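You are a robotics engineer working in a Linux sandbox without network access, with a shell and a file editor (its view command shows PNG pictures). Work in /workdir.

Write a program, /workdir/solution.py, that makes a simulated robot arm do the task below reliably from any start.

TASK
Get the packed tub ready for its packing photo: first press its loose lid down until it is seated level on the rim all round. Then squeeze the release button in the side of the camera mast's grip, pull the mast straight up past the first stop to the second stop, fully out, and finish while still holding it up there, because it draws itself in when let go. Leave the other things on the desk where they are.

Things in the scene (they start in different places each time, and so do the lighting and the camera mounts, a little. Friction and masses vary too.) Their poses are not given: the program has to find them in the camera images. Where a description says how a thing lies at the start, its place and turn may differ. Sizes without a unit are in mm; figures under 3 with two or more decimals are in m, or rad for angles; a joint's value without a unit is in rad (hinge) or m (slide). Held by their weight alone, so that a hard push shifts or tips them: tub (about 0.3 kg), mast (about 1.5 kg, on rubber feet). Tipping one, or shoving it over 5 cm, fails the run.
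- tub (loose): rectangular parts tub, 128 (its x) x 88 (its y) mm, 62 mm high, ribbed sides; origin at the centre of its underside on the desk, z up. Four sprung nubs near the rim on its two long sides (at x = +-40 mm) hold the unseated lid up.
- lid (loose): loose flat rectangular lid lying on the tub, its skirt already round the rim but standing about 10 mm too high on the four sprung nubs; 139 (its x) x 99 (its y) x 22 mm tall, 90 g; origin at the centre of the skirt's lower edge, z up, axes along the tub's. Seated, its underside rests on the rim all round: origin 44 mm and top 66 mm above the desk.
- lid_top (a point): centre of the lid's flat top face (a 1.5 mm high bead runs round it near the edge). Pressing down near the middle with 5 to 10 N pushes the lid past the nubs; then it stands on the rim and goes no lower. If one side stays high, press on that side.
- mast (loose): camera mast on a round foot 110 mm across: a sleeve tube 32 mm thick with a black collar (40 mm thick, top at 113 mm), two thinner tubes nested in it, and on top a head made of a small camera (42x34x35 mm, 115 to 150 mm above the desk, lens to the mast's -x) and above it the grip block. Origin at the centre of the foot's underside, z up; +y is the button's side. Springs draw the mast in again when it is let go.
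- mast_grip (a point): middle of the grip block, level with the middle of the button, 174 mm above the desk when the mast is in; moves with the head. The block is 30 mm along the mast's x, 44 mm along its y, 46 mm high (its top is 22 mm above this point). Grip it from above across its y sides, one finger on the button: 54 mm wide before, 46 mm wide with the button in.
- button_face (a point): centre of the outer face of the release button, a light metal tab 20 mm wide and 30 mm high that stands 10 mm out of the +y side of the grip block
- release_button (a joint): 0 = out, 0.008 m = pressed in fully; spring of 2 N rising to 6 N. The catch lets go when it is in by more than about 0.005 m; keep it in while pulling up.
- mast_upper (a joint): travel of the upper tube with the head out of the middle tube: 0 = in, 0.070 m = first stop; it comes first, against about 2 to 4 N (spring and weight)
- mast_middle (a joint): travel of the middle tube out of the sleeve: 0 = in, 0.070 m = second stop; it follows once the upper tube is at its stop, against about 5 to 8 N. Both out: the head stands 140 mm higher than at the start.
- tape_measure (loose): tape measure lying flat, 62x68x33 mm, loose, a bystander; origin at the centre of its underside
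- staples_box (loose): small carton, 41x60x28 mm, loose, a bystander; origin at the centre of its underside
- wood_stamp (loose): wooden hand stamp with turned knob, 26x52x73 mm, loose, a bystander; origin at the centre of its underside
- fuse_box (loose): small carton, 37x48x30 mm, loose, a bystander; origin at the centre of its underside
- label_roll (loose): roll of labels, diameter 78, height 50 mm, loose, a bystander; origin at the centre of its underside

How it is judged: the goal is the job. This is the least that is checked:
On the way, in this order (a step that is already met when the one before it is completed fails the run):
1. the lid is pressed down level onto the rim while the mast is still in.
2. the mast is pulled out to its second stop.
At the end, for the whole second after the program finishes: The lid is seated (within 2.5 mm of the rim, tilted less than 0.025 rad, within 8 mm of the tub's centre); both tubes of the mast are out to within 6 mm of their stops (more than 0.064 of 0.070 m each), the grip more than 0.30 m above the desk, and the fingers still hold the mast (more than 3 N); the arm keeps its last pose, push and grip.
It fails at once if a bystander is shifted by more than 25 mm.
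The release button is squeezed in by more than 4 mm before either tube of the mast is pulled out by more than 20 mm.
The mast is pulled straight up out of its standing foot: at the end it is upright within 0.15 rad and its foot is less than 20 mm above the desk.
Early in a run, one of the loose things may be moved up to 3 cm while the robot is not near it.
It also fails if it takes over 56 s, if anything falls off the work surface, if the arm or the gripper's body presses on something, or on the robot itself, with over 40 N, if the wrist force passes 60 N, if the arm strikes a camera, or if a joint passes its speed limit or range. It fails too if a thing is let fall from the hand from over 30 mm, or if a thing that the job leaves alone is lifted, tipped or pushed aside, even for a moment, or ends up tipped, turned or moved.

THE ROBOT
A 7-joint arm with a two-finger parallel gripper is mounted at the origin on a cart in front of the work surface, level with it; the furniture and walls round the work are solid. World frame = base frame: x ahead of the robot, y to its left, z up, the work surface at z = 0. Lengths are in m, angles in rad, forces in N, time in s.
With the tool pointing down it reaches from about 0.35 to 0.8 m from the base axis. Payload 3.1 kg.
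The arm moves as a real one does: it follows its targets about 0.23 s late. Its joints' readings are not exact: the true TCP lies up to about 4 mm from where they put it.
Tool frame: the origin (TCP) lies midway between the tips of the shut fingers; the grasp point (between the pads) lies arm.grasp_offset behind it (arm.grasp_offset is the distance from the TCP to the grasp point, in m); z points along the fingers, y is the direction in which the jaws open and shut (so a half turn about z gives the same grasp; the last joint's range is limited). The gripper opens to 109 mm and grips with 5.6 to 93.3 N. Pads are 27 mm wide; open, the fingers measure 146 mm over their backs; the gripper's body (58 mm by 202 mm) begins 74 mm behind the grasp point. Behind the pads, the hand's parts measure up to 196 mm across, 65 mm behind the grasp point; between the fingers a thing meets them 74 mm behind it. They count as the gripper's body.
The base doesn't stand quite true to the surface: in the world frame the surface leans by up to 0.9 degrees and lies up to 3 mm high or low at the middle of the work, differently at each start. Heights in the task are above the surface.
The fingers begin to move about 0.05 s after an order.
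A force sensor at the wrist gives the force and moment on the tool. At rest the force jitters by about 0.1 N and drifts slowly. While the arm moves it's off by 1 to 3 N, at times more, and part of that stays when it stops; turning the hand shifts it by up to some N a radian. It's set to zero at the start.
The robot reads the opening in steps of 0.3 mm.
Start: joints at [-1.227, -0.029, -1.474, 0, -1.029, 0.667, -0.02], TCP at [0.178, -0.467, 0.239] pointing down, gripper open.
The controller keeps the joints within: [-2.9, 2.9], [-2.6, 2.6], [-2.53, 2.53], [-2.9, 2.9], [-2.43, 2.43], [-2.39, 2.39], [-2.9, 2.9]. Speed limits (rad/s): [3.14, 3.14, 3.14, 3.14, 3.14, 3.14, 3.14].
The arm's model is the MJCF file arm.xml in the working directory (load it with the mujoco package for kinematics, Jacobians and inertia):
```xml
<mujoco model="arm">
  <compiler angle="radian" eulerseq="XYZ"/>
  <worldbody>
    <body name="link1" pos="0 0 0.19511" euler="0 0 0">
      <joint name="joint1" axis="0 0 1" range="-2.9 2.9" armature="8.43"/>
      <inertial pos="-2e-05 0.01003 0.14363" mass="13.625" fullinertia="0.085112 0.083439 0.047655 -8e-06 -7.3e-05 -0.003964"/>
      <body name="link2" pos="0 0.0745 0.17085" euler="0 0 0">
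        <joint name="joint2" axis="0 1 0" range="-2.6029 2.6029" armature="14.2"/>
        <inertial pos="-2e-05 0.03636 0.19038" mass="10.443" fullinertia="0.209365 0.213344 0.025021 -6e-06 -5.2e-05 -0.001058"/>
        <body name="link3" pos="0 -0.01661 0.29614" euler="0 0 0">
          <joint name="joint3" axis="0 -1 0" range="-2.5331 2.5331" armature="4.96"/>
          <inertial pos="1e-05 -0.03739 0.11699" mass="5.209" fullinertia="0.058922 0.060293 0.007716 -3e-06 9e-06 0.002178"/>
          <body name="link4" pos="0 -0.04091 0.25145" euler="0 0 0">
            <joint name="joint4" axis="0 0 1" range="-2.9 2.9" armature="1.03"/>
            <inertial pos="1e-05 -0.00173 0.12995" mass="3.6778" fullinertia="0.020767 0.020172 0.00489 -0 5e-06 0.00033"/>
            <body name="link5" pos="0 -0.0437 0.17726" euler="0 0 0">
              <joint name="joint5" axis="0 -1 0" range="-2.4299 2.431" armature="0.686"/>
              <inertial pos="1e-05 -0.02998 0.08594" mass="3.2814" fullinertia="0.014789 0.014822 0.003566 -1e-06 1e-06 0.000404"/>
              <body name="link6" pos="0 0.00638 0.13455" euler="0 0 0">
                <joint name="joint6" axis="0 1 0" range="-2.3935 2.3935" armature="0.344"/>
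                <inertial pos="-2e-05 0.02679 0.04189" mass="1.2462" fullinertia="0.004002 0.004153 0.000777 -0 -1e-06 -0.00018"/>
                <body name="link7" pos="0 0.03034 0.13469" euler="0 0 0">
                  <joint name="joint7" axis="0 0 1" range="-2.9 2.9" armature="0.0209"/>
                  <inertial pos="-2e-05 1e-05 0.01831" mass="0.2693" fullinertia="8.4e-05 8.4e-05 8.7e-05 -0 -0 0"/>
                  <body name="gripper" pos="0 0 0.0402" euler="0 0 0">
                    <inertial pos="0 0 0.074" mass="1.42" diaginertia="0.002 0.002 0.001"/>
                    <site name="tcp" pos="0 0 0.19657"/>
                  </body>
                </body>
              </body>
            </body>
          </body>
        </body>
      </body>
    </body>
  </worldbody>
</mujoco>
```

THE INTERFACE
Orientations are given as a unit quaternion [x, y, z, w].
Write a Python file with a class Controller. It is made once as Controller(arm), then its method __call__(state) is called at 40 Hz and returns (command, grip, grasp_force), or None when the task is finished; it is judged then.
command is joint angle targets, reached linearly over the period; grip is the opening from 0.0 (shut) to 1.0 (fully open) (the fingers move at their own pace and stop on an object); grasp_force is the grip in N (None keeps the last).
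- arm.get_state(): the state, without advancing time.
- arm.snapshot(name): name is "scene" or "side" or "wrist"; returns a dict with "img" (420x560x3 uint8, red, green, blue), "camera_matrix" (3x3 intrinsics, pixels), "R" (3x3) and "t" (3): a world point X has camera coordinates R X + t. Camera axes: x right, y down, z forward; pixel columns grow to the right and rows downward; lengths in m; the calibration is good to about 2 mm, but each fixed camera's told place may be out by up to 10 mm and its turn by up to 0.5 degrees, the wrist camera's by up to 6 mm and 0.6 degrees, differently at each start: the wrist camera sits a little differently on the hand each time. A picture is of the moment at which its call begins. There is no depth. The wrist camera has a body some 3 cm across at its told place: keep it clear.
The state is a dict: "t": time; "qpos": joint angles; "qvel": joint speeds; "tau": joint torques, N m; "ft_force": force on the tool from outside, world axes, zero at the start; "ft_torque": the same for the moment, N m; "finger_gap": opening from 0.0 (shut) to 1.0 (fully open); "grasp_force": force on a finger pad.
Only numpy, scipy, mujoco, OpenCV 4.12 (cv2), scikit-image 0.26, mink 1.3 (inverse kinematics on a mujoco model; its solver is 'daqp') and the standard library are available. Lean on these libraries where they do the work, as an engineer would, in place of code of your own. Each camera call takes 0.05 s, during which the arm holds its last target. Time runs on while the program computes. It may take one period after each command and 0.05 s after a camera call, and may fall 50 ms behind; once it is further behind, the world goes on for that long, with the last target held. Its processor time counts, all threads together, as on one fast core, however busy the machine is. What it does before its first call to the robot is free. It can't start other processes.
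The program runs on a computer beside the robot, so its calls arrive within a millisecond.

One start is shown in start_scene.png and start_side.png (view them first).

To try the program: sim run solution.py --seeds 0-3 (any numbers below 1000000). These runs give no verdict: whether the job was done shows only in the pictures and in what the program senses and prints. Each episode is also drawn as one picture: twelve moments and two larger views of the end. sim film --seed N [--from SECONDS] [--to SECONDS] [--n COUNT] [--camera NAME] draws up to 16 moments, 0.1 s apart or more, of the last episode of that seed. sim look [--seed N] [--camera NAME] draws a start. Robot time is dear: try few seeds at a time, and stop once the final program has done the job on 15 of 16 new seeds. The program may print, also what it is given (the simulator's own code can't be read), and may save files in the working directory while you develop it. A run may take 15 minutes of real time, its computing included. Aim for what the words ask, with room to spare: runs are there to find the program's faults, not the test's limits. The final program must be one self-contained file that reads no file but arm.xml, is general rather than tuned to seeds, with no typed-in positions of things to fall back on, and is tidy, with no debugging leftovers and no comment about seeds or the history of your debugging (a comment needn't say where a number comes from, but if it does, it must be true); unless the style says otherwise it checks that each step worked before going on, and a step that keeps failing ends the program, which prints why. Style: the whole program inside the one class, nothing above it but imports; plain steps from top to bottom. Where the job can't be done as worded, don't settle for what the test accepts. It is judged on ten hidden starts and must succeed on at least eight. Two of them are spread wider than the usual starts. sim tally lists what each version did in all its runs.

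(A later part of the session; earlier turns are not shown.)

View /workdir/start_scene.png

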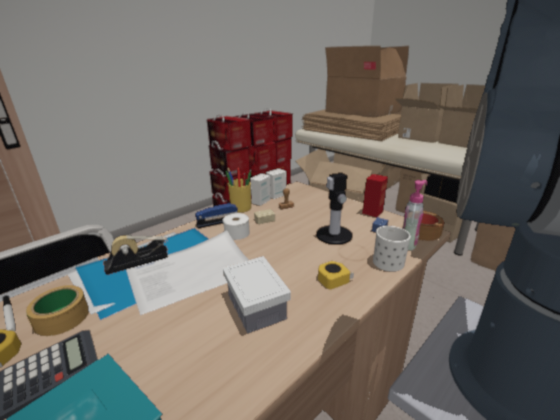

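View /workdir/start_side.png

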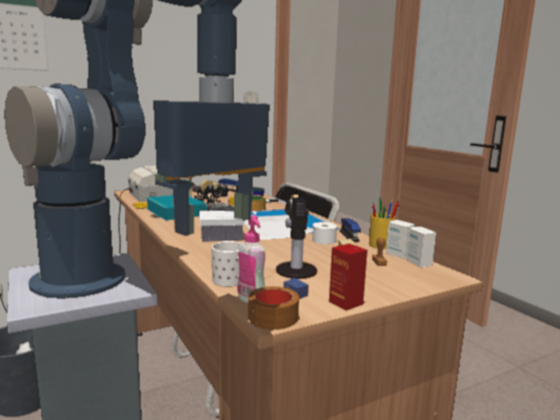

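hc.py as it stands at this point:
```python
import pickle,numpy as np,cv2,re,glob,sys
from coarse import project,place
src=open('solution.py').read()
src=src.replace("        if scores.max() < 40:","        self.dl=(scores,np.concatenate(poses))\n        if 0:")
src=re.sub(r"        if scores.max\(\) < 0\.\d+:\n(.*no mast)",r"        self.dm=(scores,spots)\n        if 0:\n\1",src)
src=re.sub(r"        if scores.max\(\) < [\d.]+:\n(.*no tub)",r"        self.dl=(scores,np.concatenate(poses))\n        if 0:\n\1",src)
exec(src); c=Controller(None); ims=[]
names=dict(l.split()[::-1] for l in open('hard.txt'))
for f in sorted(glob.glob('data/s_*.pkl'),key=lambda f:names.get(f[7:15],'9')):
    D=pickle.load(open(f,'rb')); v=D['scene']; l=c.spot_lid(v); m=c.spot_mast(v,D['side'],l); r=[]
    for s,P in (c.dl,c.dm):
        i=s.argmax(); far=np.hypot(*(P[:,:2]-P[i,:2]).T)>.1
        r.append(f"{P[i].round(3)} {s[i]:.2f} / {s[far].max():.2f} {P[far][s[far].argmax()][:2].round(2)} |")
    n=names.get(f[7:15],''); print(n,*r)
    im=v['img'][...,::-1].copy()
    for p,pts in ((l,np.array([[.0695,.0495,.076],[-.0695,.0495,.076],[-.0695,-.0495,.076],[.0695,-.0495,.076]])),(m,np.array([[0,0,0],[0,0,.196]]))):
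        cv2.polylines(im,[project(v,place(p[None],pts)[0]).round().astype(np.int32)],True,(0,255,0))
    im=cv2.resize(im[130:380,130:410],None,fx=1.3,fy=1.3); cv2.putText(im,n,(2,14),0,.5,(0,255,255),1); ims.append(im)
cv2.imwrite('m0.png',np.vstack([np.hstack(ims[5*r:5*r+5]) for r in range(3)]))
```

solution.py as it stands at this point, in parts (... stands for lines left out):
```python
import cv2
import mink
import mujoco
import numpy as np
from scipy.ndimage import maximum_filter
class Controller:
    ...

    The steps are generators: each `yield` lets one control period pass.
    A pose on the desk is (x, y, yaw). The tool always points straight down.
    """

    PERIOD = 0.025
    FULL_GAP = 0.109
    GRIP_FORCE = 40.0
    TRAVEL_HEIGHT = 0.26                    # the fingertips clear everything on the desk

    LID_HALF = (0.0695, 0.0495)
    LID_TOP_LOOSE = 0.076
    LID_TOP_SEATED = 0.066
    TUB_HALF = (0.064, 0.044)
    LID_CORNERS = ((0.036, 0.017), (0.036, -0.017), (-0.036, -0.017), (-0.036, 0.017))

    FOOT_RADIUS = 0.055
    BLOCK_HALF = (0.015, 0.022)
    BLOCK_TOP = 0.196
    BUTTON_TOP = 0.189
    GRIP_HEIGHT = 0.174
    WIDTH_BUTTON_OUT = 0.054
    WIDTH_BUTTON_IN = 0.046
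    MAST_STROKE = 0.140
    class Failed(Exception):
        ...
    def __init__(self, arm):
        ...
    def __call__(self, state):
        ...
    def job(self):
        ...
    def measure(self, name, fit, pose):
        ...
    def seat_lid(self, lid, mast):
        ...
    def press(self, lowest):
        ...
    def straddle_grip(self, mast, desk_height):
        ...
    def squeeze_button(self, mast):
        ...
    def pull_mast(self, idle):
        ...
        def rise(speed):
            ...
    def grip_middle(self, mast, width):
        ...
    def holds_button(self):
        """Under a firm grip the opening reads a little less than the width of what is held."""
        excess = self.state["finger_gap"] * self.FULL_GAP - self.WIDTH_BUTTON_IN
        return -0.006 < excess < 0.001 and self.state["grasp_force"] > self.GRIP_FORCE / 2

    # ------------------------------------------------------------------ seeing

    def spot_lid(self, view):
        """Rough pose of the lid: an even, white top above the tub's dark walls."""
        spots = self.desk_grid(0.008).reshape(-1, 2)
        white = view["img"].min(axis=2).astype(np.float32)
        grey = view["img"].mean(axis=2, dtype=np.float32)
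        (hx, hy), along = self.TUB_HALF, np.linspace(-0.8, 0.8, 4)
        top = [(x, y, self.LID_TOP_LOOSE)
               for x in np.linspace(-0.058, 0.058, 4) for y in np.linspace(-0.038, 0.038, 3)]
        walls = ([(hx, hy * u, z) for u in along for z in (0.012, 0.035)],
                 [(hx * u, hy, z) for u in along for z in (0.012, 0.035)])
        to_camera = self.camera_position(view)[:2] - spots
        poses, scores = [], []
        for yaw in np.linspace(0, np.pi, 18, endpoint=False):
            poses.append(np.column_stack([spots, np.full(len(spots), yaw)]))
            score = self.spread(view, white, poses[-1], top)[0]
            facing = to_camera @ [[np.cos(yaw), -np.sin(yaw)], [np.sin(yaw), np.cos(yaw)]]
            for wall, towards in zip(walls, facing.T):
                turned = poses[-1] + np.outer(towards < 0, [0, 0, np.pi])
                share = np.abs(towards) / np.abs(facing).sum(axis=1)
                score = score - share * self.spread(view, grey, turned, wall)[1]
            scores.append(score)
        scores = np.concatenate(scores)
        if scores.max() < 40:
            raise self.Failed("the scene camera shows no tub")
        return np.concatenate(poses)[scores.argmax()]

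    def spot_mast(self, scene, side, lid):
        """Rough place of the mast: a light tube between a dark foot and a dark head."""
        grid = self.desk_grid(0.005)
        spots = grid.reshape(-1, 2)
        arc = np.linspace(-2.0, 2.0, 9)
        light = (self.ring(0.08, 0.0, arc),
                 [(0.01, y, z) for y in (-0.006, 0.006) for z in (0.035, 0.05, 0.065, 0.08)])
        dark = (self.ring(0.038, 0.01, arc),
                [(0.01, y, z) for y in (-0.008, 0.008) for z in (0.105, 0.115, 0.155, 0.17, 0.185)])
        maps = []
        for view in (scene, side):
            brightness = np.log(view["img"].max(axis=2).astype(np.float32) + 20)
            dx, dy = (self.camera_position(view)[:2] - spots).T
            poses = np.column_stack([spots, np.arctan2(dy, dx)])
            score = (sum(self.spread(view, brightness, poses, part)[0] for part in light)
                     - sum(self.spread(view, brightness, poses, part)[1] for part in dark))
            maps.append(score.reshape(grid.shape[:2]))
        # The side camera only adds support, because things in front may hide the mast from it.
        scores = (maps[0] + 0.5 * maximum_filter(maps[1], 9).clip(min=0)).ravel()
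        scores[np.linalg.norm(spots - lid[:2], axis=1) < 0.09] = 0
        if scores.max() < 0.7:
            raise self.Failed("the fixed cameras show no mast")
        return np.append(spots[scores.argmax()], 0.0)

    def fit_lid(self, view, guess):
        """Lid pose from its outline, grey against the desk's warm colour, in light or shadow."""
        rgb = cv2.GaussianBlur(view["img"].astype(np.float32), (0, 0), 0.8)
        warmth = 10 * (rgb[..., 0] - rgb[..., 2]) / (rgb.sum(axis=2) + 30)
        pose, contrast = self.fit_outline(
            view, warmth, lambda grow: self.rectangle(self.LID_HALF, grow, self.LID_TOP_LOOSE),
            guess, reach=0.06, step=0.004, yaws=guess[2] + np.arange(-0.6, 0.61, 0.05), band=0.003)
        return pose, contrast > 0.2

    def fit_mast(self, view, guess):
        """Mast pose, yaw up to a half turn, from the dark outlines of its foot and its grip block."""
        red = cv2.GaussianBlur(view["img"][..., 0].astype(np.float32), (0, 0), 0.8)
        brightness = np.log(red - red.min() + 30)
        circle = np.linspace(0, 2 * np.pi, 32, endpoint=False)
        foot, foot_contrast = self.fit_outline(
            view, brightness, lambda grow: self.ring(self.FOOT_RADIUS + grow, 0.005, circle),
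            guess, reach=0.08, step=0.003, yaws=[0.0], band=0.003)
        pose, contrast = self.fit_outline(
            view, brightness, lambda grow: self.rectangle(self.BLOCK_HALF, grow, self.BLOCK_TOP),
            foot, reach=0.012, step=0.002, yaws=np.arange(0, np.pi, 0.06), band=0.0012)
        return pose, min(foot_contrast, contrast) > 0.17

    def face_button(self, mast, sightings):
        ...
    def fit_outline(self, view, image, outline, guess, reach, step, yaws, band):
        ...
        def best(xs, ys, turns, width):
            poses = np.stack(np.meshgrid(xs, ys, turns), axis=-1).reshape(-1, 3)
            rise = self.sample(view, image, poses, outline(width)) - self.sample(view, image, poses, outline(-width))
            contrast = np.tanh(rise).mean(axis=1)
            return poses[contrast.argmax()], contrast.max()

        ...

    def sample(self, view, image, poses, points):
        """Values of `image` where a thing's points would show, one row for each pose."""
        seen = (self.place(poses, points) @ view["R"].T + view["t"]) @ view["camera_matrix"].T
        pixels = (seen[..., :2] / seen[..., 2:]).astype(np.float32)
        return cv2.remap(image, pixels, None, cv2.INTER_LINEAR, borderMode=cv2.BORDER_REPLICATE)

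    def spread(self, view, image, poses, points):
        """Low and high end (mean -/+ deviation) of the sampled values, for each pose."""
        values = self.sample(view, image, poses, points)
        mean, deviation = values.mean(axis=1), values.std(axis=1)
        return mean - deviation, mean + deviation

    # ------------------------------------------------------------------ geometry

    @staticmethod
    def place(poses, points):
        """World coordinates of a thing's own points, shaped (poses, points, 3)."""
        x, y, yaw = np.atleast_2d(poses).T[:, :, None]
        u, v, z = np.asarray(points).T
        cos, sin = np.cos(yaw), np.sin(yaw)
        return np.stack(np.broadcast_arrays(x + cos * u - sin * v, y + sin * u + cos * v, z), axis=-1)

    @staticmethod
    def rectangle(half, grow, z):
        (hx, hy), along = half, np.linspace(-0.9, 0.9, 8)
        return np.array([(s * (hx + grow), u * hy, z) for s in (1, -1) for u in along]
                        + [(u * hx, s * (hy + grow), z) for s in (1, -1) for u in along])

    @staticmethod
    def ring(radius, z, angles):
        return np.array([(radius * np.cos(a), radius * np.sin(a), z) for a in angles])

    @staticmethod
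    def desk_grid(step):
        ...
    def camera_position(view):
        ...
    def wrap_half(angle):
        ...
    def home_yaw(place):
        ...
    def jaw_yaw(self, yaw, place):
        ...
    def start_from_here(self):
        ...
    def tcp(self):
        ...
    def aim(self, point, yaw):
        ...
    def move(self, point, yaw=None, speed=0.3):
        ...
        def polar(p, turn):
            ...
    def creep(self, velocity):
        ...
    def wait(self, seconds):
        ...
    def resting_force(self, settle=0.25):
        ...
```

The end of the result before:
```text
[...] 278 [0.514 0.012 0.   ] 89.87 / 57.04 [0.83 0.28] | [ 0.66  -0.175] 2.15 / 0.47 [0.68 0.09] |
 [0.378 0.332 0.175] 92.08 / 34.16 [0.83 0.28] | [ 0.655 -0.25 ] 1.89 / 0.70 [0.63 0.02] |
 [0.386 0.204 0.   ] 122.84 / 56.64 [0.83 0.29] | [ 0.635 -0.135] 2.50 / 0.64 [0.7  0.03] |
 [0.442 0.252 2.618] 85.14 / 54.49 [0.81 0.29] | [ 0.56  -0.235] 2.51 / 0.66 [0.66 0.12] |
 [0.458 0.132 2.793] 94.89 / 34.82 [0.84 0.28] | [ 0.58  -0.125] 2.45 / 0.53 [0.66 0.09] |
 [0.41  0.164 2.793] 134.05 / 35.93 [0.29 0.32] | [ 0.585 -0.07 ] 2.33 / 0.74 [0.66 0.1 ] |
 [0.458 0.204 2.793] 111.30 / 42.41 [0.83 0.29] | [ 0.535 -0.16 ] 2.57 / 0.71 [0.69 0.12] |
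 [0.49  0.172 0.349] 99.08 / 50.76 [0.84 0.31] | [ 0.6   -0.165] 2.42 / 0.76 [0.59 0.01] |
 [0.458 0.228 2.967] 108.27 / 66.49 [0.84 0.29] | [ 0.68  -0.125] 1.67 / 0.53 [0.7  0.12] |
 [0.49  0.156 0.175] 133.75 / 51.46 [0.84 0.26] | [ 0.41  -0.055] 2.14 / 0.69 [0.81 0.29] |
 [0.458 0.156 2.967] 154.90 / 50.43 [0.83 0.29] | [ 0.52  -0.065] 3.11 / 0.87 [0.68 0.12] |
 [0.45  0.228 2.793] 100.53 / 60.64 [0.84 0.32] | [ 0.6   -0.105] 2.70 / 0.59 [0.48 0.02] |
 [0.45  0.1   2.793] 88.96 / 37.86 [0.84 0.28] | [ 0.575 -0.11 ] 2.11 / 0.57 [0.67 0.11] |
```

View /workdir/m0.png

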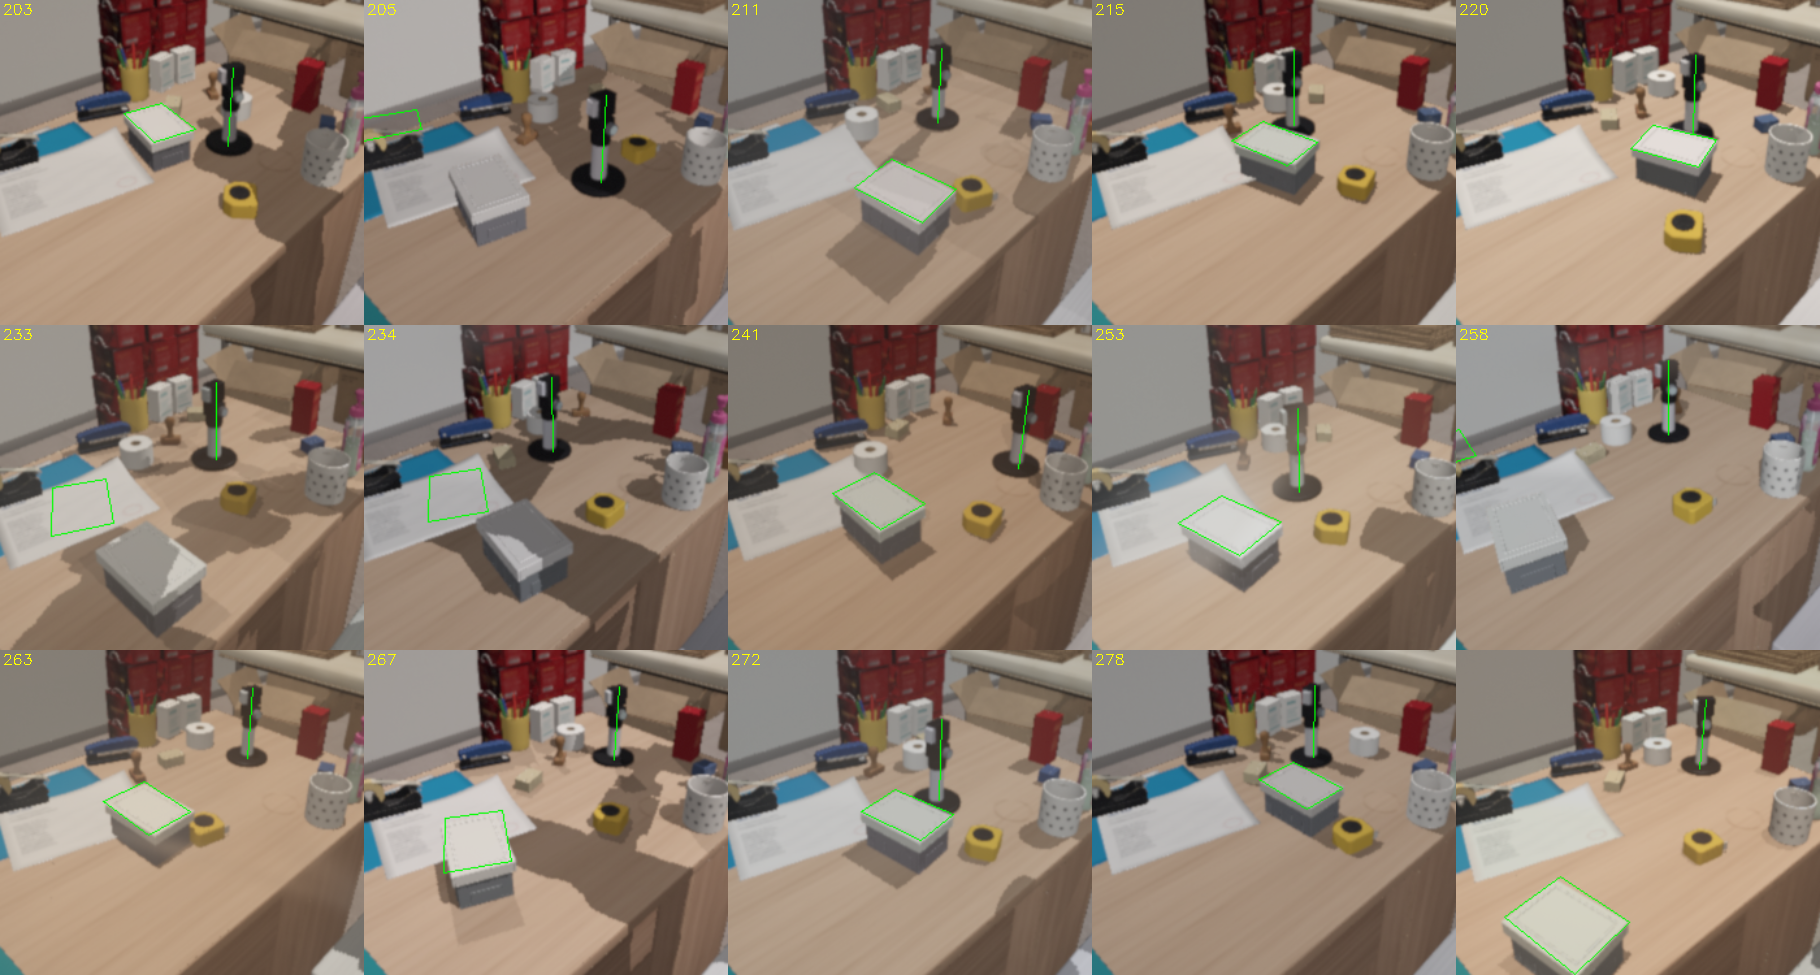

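```bash
cd /workdir; python - <<'E'
s=open('solution.py').read()
a=s.index('    def spot_lid'); b=s.index('    def spot_mast')
s=s[:a]+'''    def spot_lid(self, view):
        """Rough pose of the lid: a grey box on the warm desk, with a light skirt above dark walls."""
        spots = self.desk_grid(0.008).reshape(-1, 2)
        warmth = self.warmth(view)
        brightness = 3 * np.log(view["img"].mean(axis=2, dtype=np.float32) + 20)
        inside, outside = (self.rectangle(self.LID_HALF, grow, self.LID_TOP_LOOSE) for grow in (-0.012, 0.012))
        skirt = self.rectangle(self.LID_HALF, 0.0, self.LID_TOP_LOOSE - 0.011)
        wall_top, wall_foot = (self.rectangle(self.TUB_HALF, 0.0, z) for z in (0.036, 0.012))
        desk = self.rectangle(self.TUB_HALF, 0.015, 0.0)
        outward = self.rectangle(self.TUB_HALF, 1.0, 0.0) - self.rectangle(self.TUB_HALF, 0.0, 0.0)
        to_camera = self.camera_position(view)[:2] - spots
        poses, scores = [], []
        for yaw in np.linspace(0, np.pi, 18, endpoint=False):
            trial = np.column_stack([spots, np.full(len(spots), yaw)])
            facing = (to_camera @ self.place((0.0, 0.0, yaw), outward)[0, :, :2].T).clip(min=0)
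            sides = (self.rise(view, brightness, trial, wall_top, skirt)
                     + self.rise(view, warmth, trial, wall_foot, desk))
            top = self.rise(view, warmth, trial, inside, outside)
            poses.append(trial)
            scores.append(np.average(sides, axis=1, weights=facing) + top.mean(axis=1))
        scores = np.concatenate(scores)
        if scores.max() < 0.9:
            raise self.Failed("the scene camera shows no tub")
        return np.concatenate(poses)[scores.argmax()]

'''+s[b:]
s=s.replace('''        rgb = cv2.GaussianBlur(view["img"].astype(np.float32), (0, 0), 0.8)
        warmth = 10 * (rgb[..., 0] - rgb[..., 2]) / (rgb.sum(axis=2) + 30)
        pose, contrast = self.fit_outline(
            view, warmth, lambda''','''        pose, contrast = self.fit_outline(
            view, self.warmth(view), lambda''')
s=s.replace('''            rise = self.sample(view, image, poses, outline(width)) - self.sample(view, image, poses, outline(-width))
            contrast = np.tanh(rise).mean(axis=1)
''','''            contrast = self.rise(view, image, poses, outline(-width), outline(width)).mean(axis=1)
''')
s=s.replace('''    def spread(self''','''    def rise(self, view, image, poses, low, high):
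        """How much `image` rises from each `low` point to its `high` point, limited to -1..1."""
        return np.tanh(self.sample(view, image, poses, high) - self.sample(view, image, poses, low))

    def spread(self''')
s=s.replace('''    # ------------------------------------------------------------------ geometry''','''    @staticmethod
    def warmth(view):
        """Red over blue: near 0 on grey things and higher on the desk, in light or shadow."""
        rgb = cv2.GaussianBlur(view["img"].astype(np.float32), (0, 0), 0.8)
        return 10 * (rgb[..., 0] - rgb[..., 2]) / (rgb.sum(axis=2) + 30)

    # ------------------------------------------------------------------ geometry''')
s=s.replace("Lid pose from its outline, grey against the desk's warm colour, in light or shadow.","Lid pose from its outline, grey against the desk's warm colour.")
open('solution.py','w').write(s)
E
time python hc.py
```

View /workdir/m0.png

```text
203 [0.642 0.004 2.793] 1.90 / 1.82 [0.83 0.49] | [ 0.545 -0.115] 3.18 / 0.34 [0.7 0.4] |
205 [0.826 0.492 0.   ] 1.78 / 1.66 [0.51 0.21] | [0.45  0.005] 2.35 / 0.54 [0.68 0.11] |
211 [0.418 0.156 0.175] 1.75 / 1.66 [0.81 0.49] | [ 0.615 -0.14 ] 1.95 / 0.48 [0.6  0.01] |
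215 [0.538 0.06  0.349] 1.80 / 1.76 [0.83 0.49] | [ 0.65  -0.095] 1.81 / 0.41 [0.82 0.28] |
220 [0.482 0.004 0.349] 1.95 / 1.83 [0.84 0.49] | [ 0.555 -0.14 ] 1.88 / 0.64 [0.68 0.09] |
233 [0.842 0.484 0.   ] 1.76 / 1.74 [0.4  0.24] | [ 0.595 -0.13 ] 2.85 / 0.44 [0.7 0.1] |
234 [0.418 0.196 2.967] 1.92 / 1.59 [ 0.67 -0.11] | [ 0.655 -0.1  ] 2.27 / 0.59 [0.68 0.4 ] |
241 [0.826 0.492 0.   ] 1.73 / 1.66 [0.51 0.16] | [ 0.455 -0.215] 2.46 / 0.62 [0.69 0.11] |
253 [0.818 0.492 0.   ] 1.61 / 1.41 [0.48 0.21] | [ 0.55  -0.005] 2.07 / 0.45 [0.66 0.11] |
258 [0.802 0.492 0.   ] 1.72 / 1.68 [0.51 0.3 ] | [ 0.635 -0.165] 2.28 / 0.84 [0.65 0.11] |
263 [0.842 0.492 0.   ] 1.70 / 1.33 [0.84 0.19] | [ 0.61 -0.26] 1.72 / 0.68 [0.68 0.09] |
267 [0.818 0.492 0.   ] 1.83 / 1.71 [0.51 0.24] | [ 0.62  -0.225] 2.39 / 0.64 [0.68 0.12] |
272 [0.826 0.492 0.   ] 1.73 / 1.71 [0.49 0.11] | [ 0.56 -0.05] 2.41 / 0.51 [0.68 0.1 ] |
278 [0.514 0.012 0.   ] 1.97 / 1.91 [0.83 0.49] | [ 0.66  -0.175] 2.15 / 0.47 [0.68 0.09] |
 [0.386 0.332 0.175] 1.84 / 1.69 [0.83 0.49] | [ 0.655 -0.25 ] 1.89 / 0.70 [0.63 0.02] |
 [0.394 0.196 0.   ] 1.84 / 1.66 [0.83 0.49] | [ 0.635 -0.135] 2.50 / 0.64 [0.7  0.03] |
 [0.442 0.244 2.618] 1.91 / 1.72 [0.8  0.49] | [ 0.56  -0.235] 2.51 / 0.66 [0.66 0.12] |
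 [0.834 0.492 0.   ] 1.79 / 1.58 [0.47 0.12] | [ 0.58  -0.125] 2.45 / 0.53 [0.66 0.09] |
 [0.418 0.156 2.793] 1.69 / 1.67 [0.82 0.49] | [ 0.585 -0.07 ] 2.33 / 0.74 [0.66 0.1 ] |
 [0.466 0.196 2.793] 1.75 / 1.62 [0.82 0.49] | [ 0.535 -0.16 ] 2.57 / 0.71 [0.69 0.12] |
 [0.49  0.164 0.349] 1.80 / 1.75 [0.81 0.49] | [ 0.6   -0.165] 2.42 / 0.76 [0.59 0.01] |
 [0.466 0.22  2.967] 1.66 / 1.53 [0.84 0.49] | [ 0.68  -0.125] 1.67 / 0.53 [0.7  0.12] |
 [0.49  0.148 0.175] 1.70 / 1.59 [0.83 0.18] | [ 0.41  -0.055] 2.14 / 0.69 [0.81 0.29] |
 [0.466 0.148 2.967] 2.02 / 1.75 [0.83 0.49] | [ 0.52  -0.065] 3.11 / 0.87 [0.68 0.12] |
 [0.45  0.22  2.618] 1.73 / 1.70 [0.83 0.18] | [ 0.6   -0.105] 2.70 / 0.59 [0.48 0.02] |
 [0.442 0.1   2.793] 1.68 / 1.68 [0.83 0.49] | [ 0.575 -0.11 ] 2.11 / 0.57 [0.67 0.11] |

real	0m27.822s
user	0m30.483s
sys	0m1.656s
```

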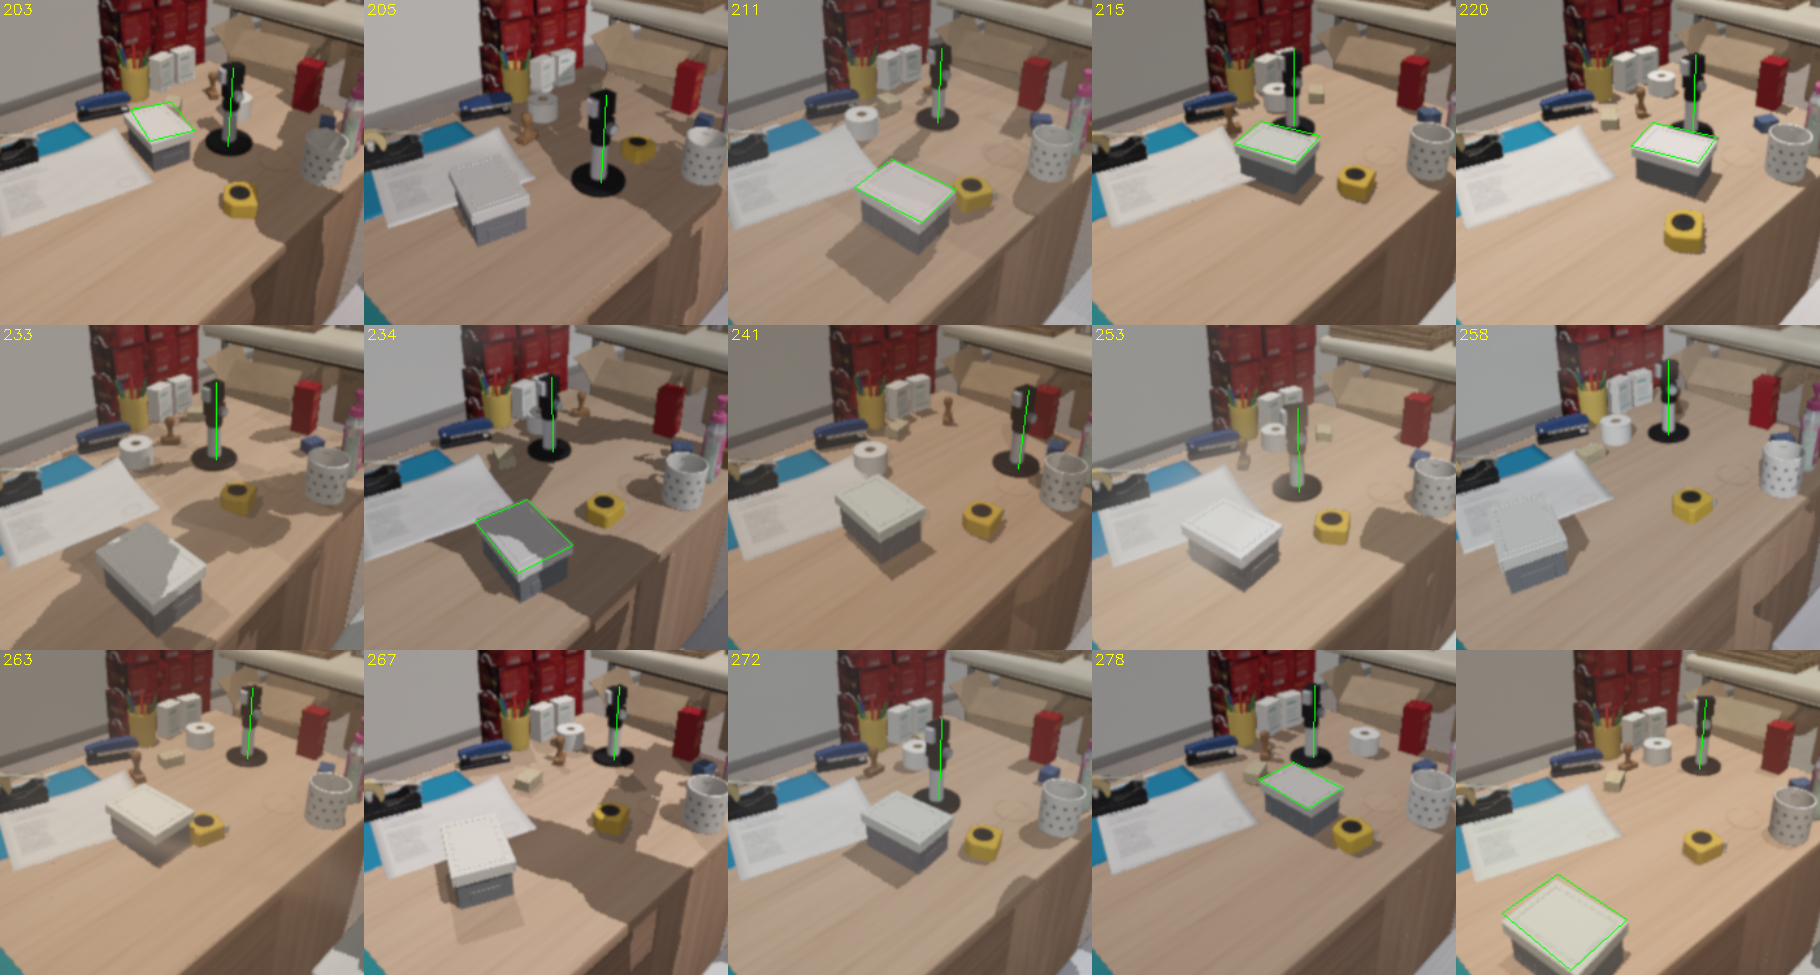

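```bash
cd /workdir; python - <<'E'
s=open('solution.py').read()
s=s.replace('''        spots = self.desk_grid(0.008).reshape(-1, 2)
''','''        spots = self.desk_grid(0.008).reshape(-1, 2)
        spots = spots[np.linalg.norm(spots, axis=1) < self.REACH]
''')
s=s.replace("    GRIP_FORCE = 40.0\n","    GRIP_FORCE = 40.0\n    REACH = 0.8\n")
s=s.replace('''            top = self.rise(view, warmth, trial, inside, outside)
''','''            edges = self.rise(view, warmth, trial, inside, outside).mean(axis=1)
            tint = np.abs(self.sample(view, warmth, trial, np.vstack([inside, wall_top]))).mean(axis=1)
            mottle = self.sample(view, brightness, trial, inside).std(axis=1)
''').replace("weights=facing) + top.mean(axis=1))","weights=facing) + edges - tint - mottle / 2)").replace("scores.max() < 0.9","scores.max() < 0.4")
open('solution.py','w').write(s)
E
time python hc.py | cut -d'|' -f1
```

```text
203 [0.642 0.012 2.967] 1.60 / 0.30 [ 0.57 -0.13] 
205 [0.514 0.212 2.618] 1.48 / 0.32 [0.57 0.3 ] 
211 [0.418 0.156 0.175] 1.51 / 0.46 [ 0.33 -0.2 ] 
215 [0.53  0.068 0.349] 1.59 / 0.18 [ 0.35 -0.24] 
220 [0.474 0.012 0.349] 1.71 / 0.33 [0.62 0.19] 
233 [0.41  0.236 0.   ] 1.29 / 0.55 [0.56 0.2 ] 
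234 [0.418 0.196 2.967] 1.58 / 0.82 [0.57 0.21] 
241 [0.514 0.156 0.   ] 1.30 / 0.17 [0.61 0.22] 
253 [0.482 0.212 0.   ] 1.26 / 0.39 [ 0.33 -0.19] 
258 [0.514 0.3   2.793] 1.60 / 0.50 [0.55 0.2 ] 
263 [0.53  0.132 0.   ] 0.79 / 0.26 [0.63 0.16] 
267 [0.514 0.244 2.618] 1.52 / 0.47 [ 0.78 -0.18] 
272 [0.49  0.108 0.175] 1.55 / 0.51 [0.57 0.18] 
278 [0.514 0.012 0.   ] 1.78 / 0.74 [ 0.34 -0.2 ] 
 [0.386 0.332 0.175] 1.43 / 0.42 [0.62 0.2 ] 
 [0.386 0.196 0.   ] 1.64 / 0.54 [ 0.33 -0.19] 
 [0.442 0.244 2.618] 1.65 / 0.40 [ 0.33 -0.2 ] 
 [0.466 0.132 2.793] 1.38 / 0.45 [ 0.32 -0.2 ] 
 [0.418 0.156 2.793] 1.48 / 0.47 [ 0.76 -0.14] 
 [0.466 0.196 2.793] 1.62 / 0.39 [ 0.34 -0.21] 
 [0.49  0.172 0.349] 1.52 / 0.37 [0.56 0.24] 
 [0.466 0.22  2.967] 1.56 / 0.42 [ 0.35 -0.2 ] 
 [0.482 0.156 0.175] 1.52 / 0.43 [0.56 0.23] 
 [0.458 0.156 2.967] 1.89 / 0.53 [ 0.75 -0.12] 
 [0.45  0.228 2.793] 1.60 / 0.69 [ 0.25 -0.5 ] 
 [0.442 0.1   2.793] 1.33 / 0.32 [ 0.76 -0.12] 

real	0m37.340s
user	0m40.114s
sys	0m2.838s
```

```bash
cd /workdir; rm data/r_*; cat solution.py tail.txt > dev.py; sim run dev.py --seeds 220,234,241,258,263 | grep -v drawn; python rep.py 5
```

View /workdir/m0.png

```text
seed 220: ran (49.56 s, 1.66 s of it while the program computed)
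  peaks (forces smoothed over 0.04 s; joint_speed as a share of its limit): {'wrist_N': 20.52, 'joint_speed': 0.74}
  printed:
    coarse [0.474 0.012 0.349] [ 0.555 -0.14   0.   ]
    Lid seated: down 9.3 mm, corners within 1.0 mm.
    mast [ 0.5427 -0.143   6.1789] press [[70.8, 61.5], [62.0, 61.9], [61.7, 61.6], [61.0, 61.0], [61.4, 61.3]]
    Mast out by 140.4 mm, held at its second stop with 10.0 N.
    tag 04ca36d9
seed 234: ran (49.0 s, 1.48 s of it while the program computed)
  peaks (forces smoothed over 0.04 s; joint_speed as a share of its limit): {'wrist_N': 20.57, 'joint_speed': 0.74}
  printed:
    coarse [0.418 0.196 2.967] [ 0.655 -0.1    0.   ]
    Lid seated: down 9.1 mm, corners within 0.5 mm.
    mast [ 0.6738 -0.0993  0.06  ] press [[77.7, 68.6], [68.4, 68.3], [68.8, 68.7], [68.9, 68.8], [68.5, 68.5]]
    Mast out by 140.4 mm, held at its second stop with 8.8 N.
    tag 04718738
seed 241: ran (47.17 s, 1.64 s of it while the program computed)
  peaks (forces smoothed over 0.04 s; joint_speed as a share of its limit): {'wrist_N': 19.98, 'joint_speed': 0.74}
  printed:
    coarse [0.514 0.156 0.   ] [ 0.455 -0.215  0.   ]
    Lid seated: down 9.3 mm, corners within 1.1 mm.
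    mast [ 0.4494 -0.2024  6.183 ] press [[78.5, 69.2], [69.1, 69.0], [68.8, 68.7], [69.5, 69.4], [69.8, 69.7]]
    Mast out by 140.5 mm, held at its second stop with 10.1 N.
    tag 0438c417
seed 258: ran (49.38 s, 1.56 s of it while the program computed)
  peaks (forces smoothed over 0.04 s; joint_speed as a share of its limit): {'wrist_N': 18.03, 'joint_speed': 0.74}
  printed:
    coarse [0.514 0.3   2.793] [ 0.635 -0.165  0.   ]
    Lid seated: down 9.3 mm, corners within 1.1 mm.
    mast [ 0.646  -0.1834  5.7873] press [[72.1, 62.8], [63.4, 63.3], [63.1, 63.0], [62.3, 62.2], [62.6, 62.6]]
    Mast out by 140.3 mm, held at its second stop with 8.0 N.
    tag 05019156
seed 263: ran (48.01 s, 1.61 s of it while the program computed)
  peaks (forces smoothed over 0.04 s; joint_speed as a share of its limit): {'wrist_N': 20.21, 'joint_speed': 0.74}
  printed:
    coarse [0.53  0.132 0.   ] [ 0.61 -0.26  0.  ]
    Lid seated: down 9.3 mm, corners within 0.4 mm.
    mast [ 0.6055 -0.264   6.1643] press [[74.1, 64.8], [65.0, 64.9], [64.6, 64.6], [64.7, 64.7], [65.1, 65.0]]
    Mast out by 140.4 mm, held at its second stop with 8.7 N.
    tag 04936c1d
5 run
data/r_04ca36d9.pkl fits [0.76, 0.78, 0.76, 0.64, 0.48, 0.66, 0.45, 0.6, 0.45] yaws [3.028, 3.02, 3.054]
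   sq maxlat 1.4 Fz -0.5 2.9 end [-0.2 -1.1  1.5] Tz 0.09 gap 43.8 over 4.6
   pull maxlat 2.5 Fz -11.3 1.5 end [-0.4 -0.2 -9.7] Tz 0.11 gap 43.8 over 0.1
data/r_05019156.pkl fits [0.48, 0.53, 0.49, 0.64, 0.57, 0.69, 0.53, 0.7, 0.59] yaws [2.651, 2.663, 2.629]
   sq maxlat 2.3 Fz -0.5 3.9 end [-1.8 -1.3  2.3] Tz 0.09 gap 43.8 over 4.6
   pull maxlat 4.1 Fz -10.9 2.5 end [ 0.1  0.2 -7.9] Tz 0.14 gap 43.8 over 0.1
data/r_0438c417.pkl fits [0.53, 0.5, 0.51, 0.62, 0.45, 0.63, 0.4, 0.62, 0.48] yaws [3.026, 3.023, 3.06]
   sq maxlat 1.4 Fz -0.3 3.3 end [ 0.3 -0.9  0.5] Tz 0.24 gap 43.8 over 5.1
   pull maxlat 3.1 Fz -11.2 0.6 end [ 1.3 -1.  -9.4] Tz 0.23 gap 43.8 over 0.1
data/r_04718738.pkl fits [0.71, 0.71, 0.71, 0.67, 0.53, 0.66, 0.46, 0.67, 0.5] yaws [0.049, 0.071, 0.049]
   sq maxlat 1.4 Fz -0.3 2.4 end [-0.3 -0.9  0.6] Tz 0.07 gap 43.8 over 4.9
   pull maxlat 2.5 Fz -11.3 0.6 end [-0.7 -0.3 -9.1] Tz 0.09 gap 43.8 over 0.1
data/r_04936c1d.pkl fits [0.46, 0.43, 0.47, 0.56, 0.44, 0.61, 0.36, 0.56, 0.38] yaws [2.989, 3.028, 3.017]
   sq maxlat 1.3 Fz -0.8 3.3 end [-0.6 -0.6  2.5] Tz 0.31 gap 44.7 over 4.8
   pull maxlat 2.7 Fz -11.3 2.6 end [ 0.  -0.9 -8.6] Tz 0.32 gap 44.7 over 0.1
```

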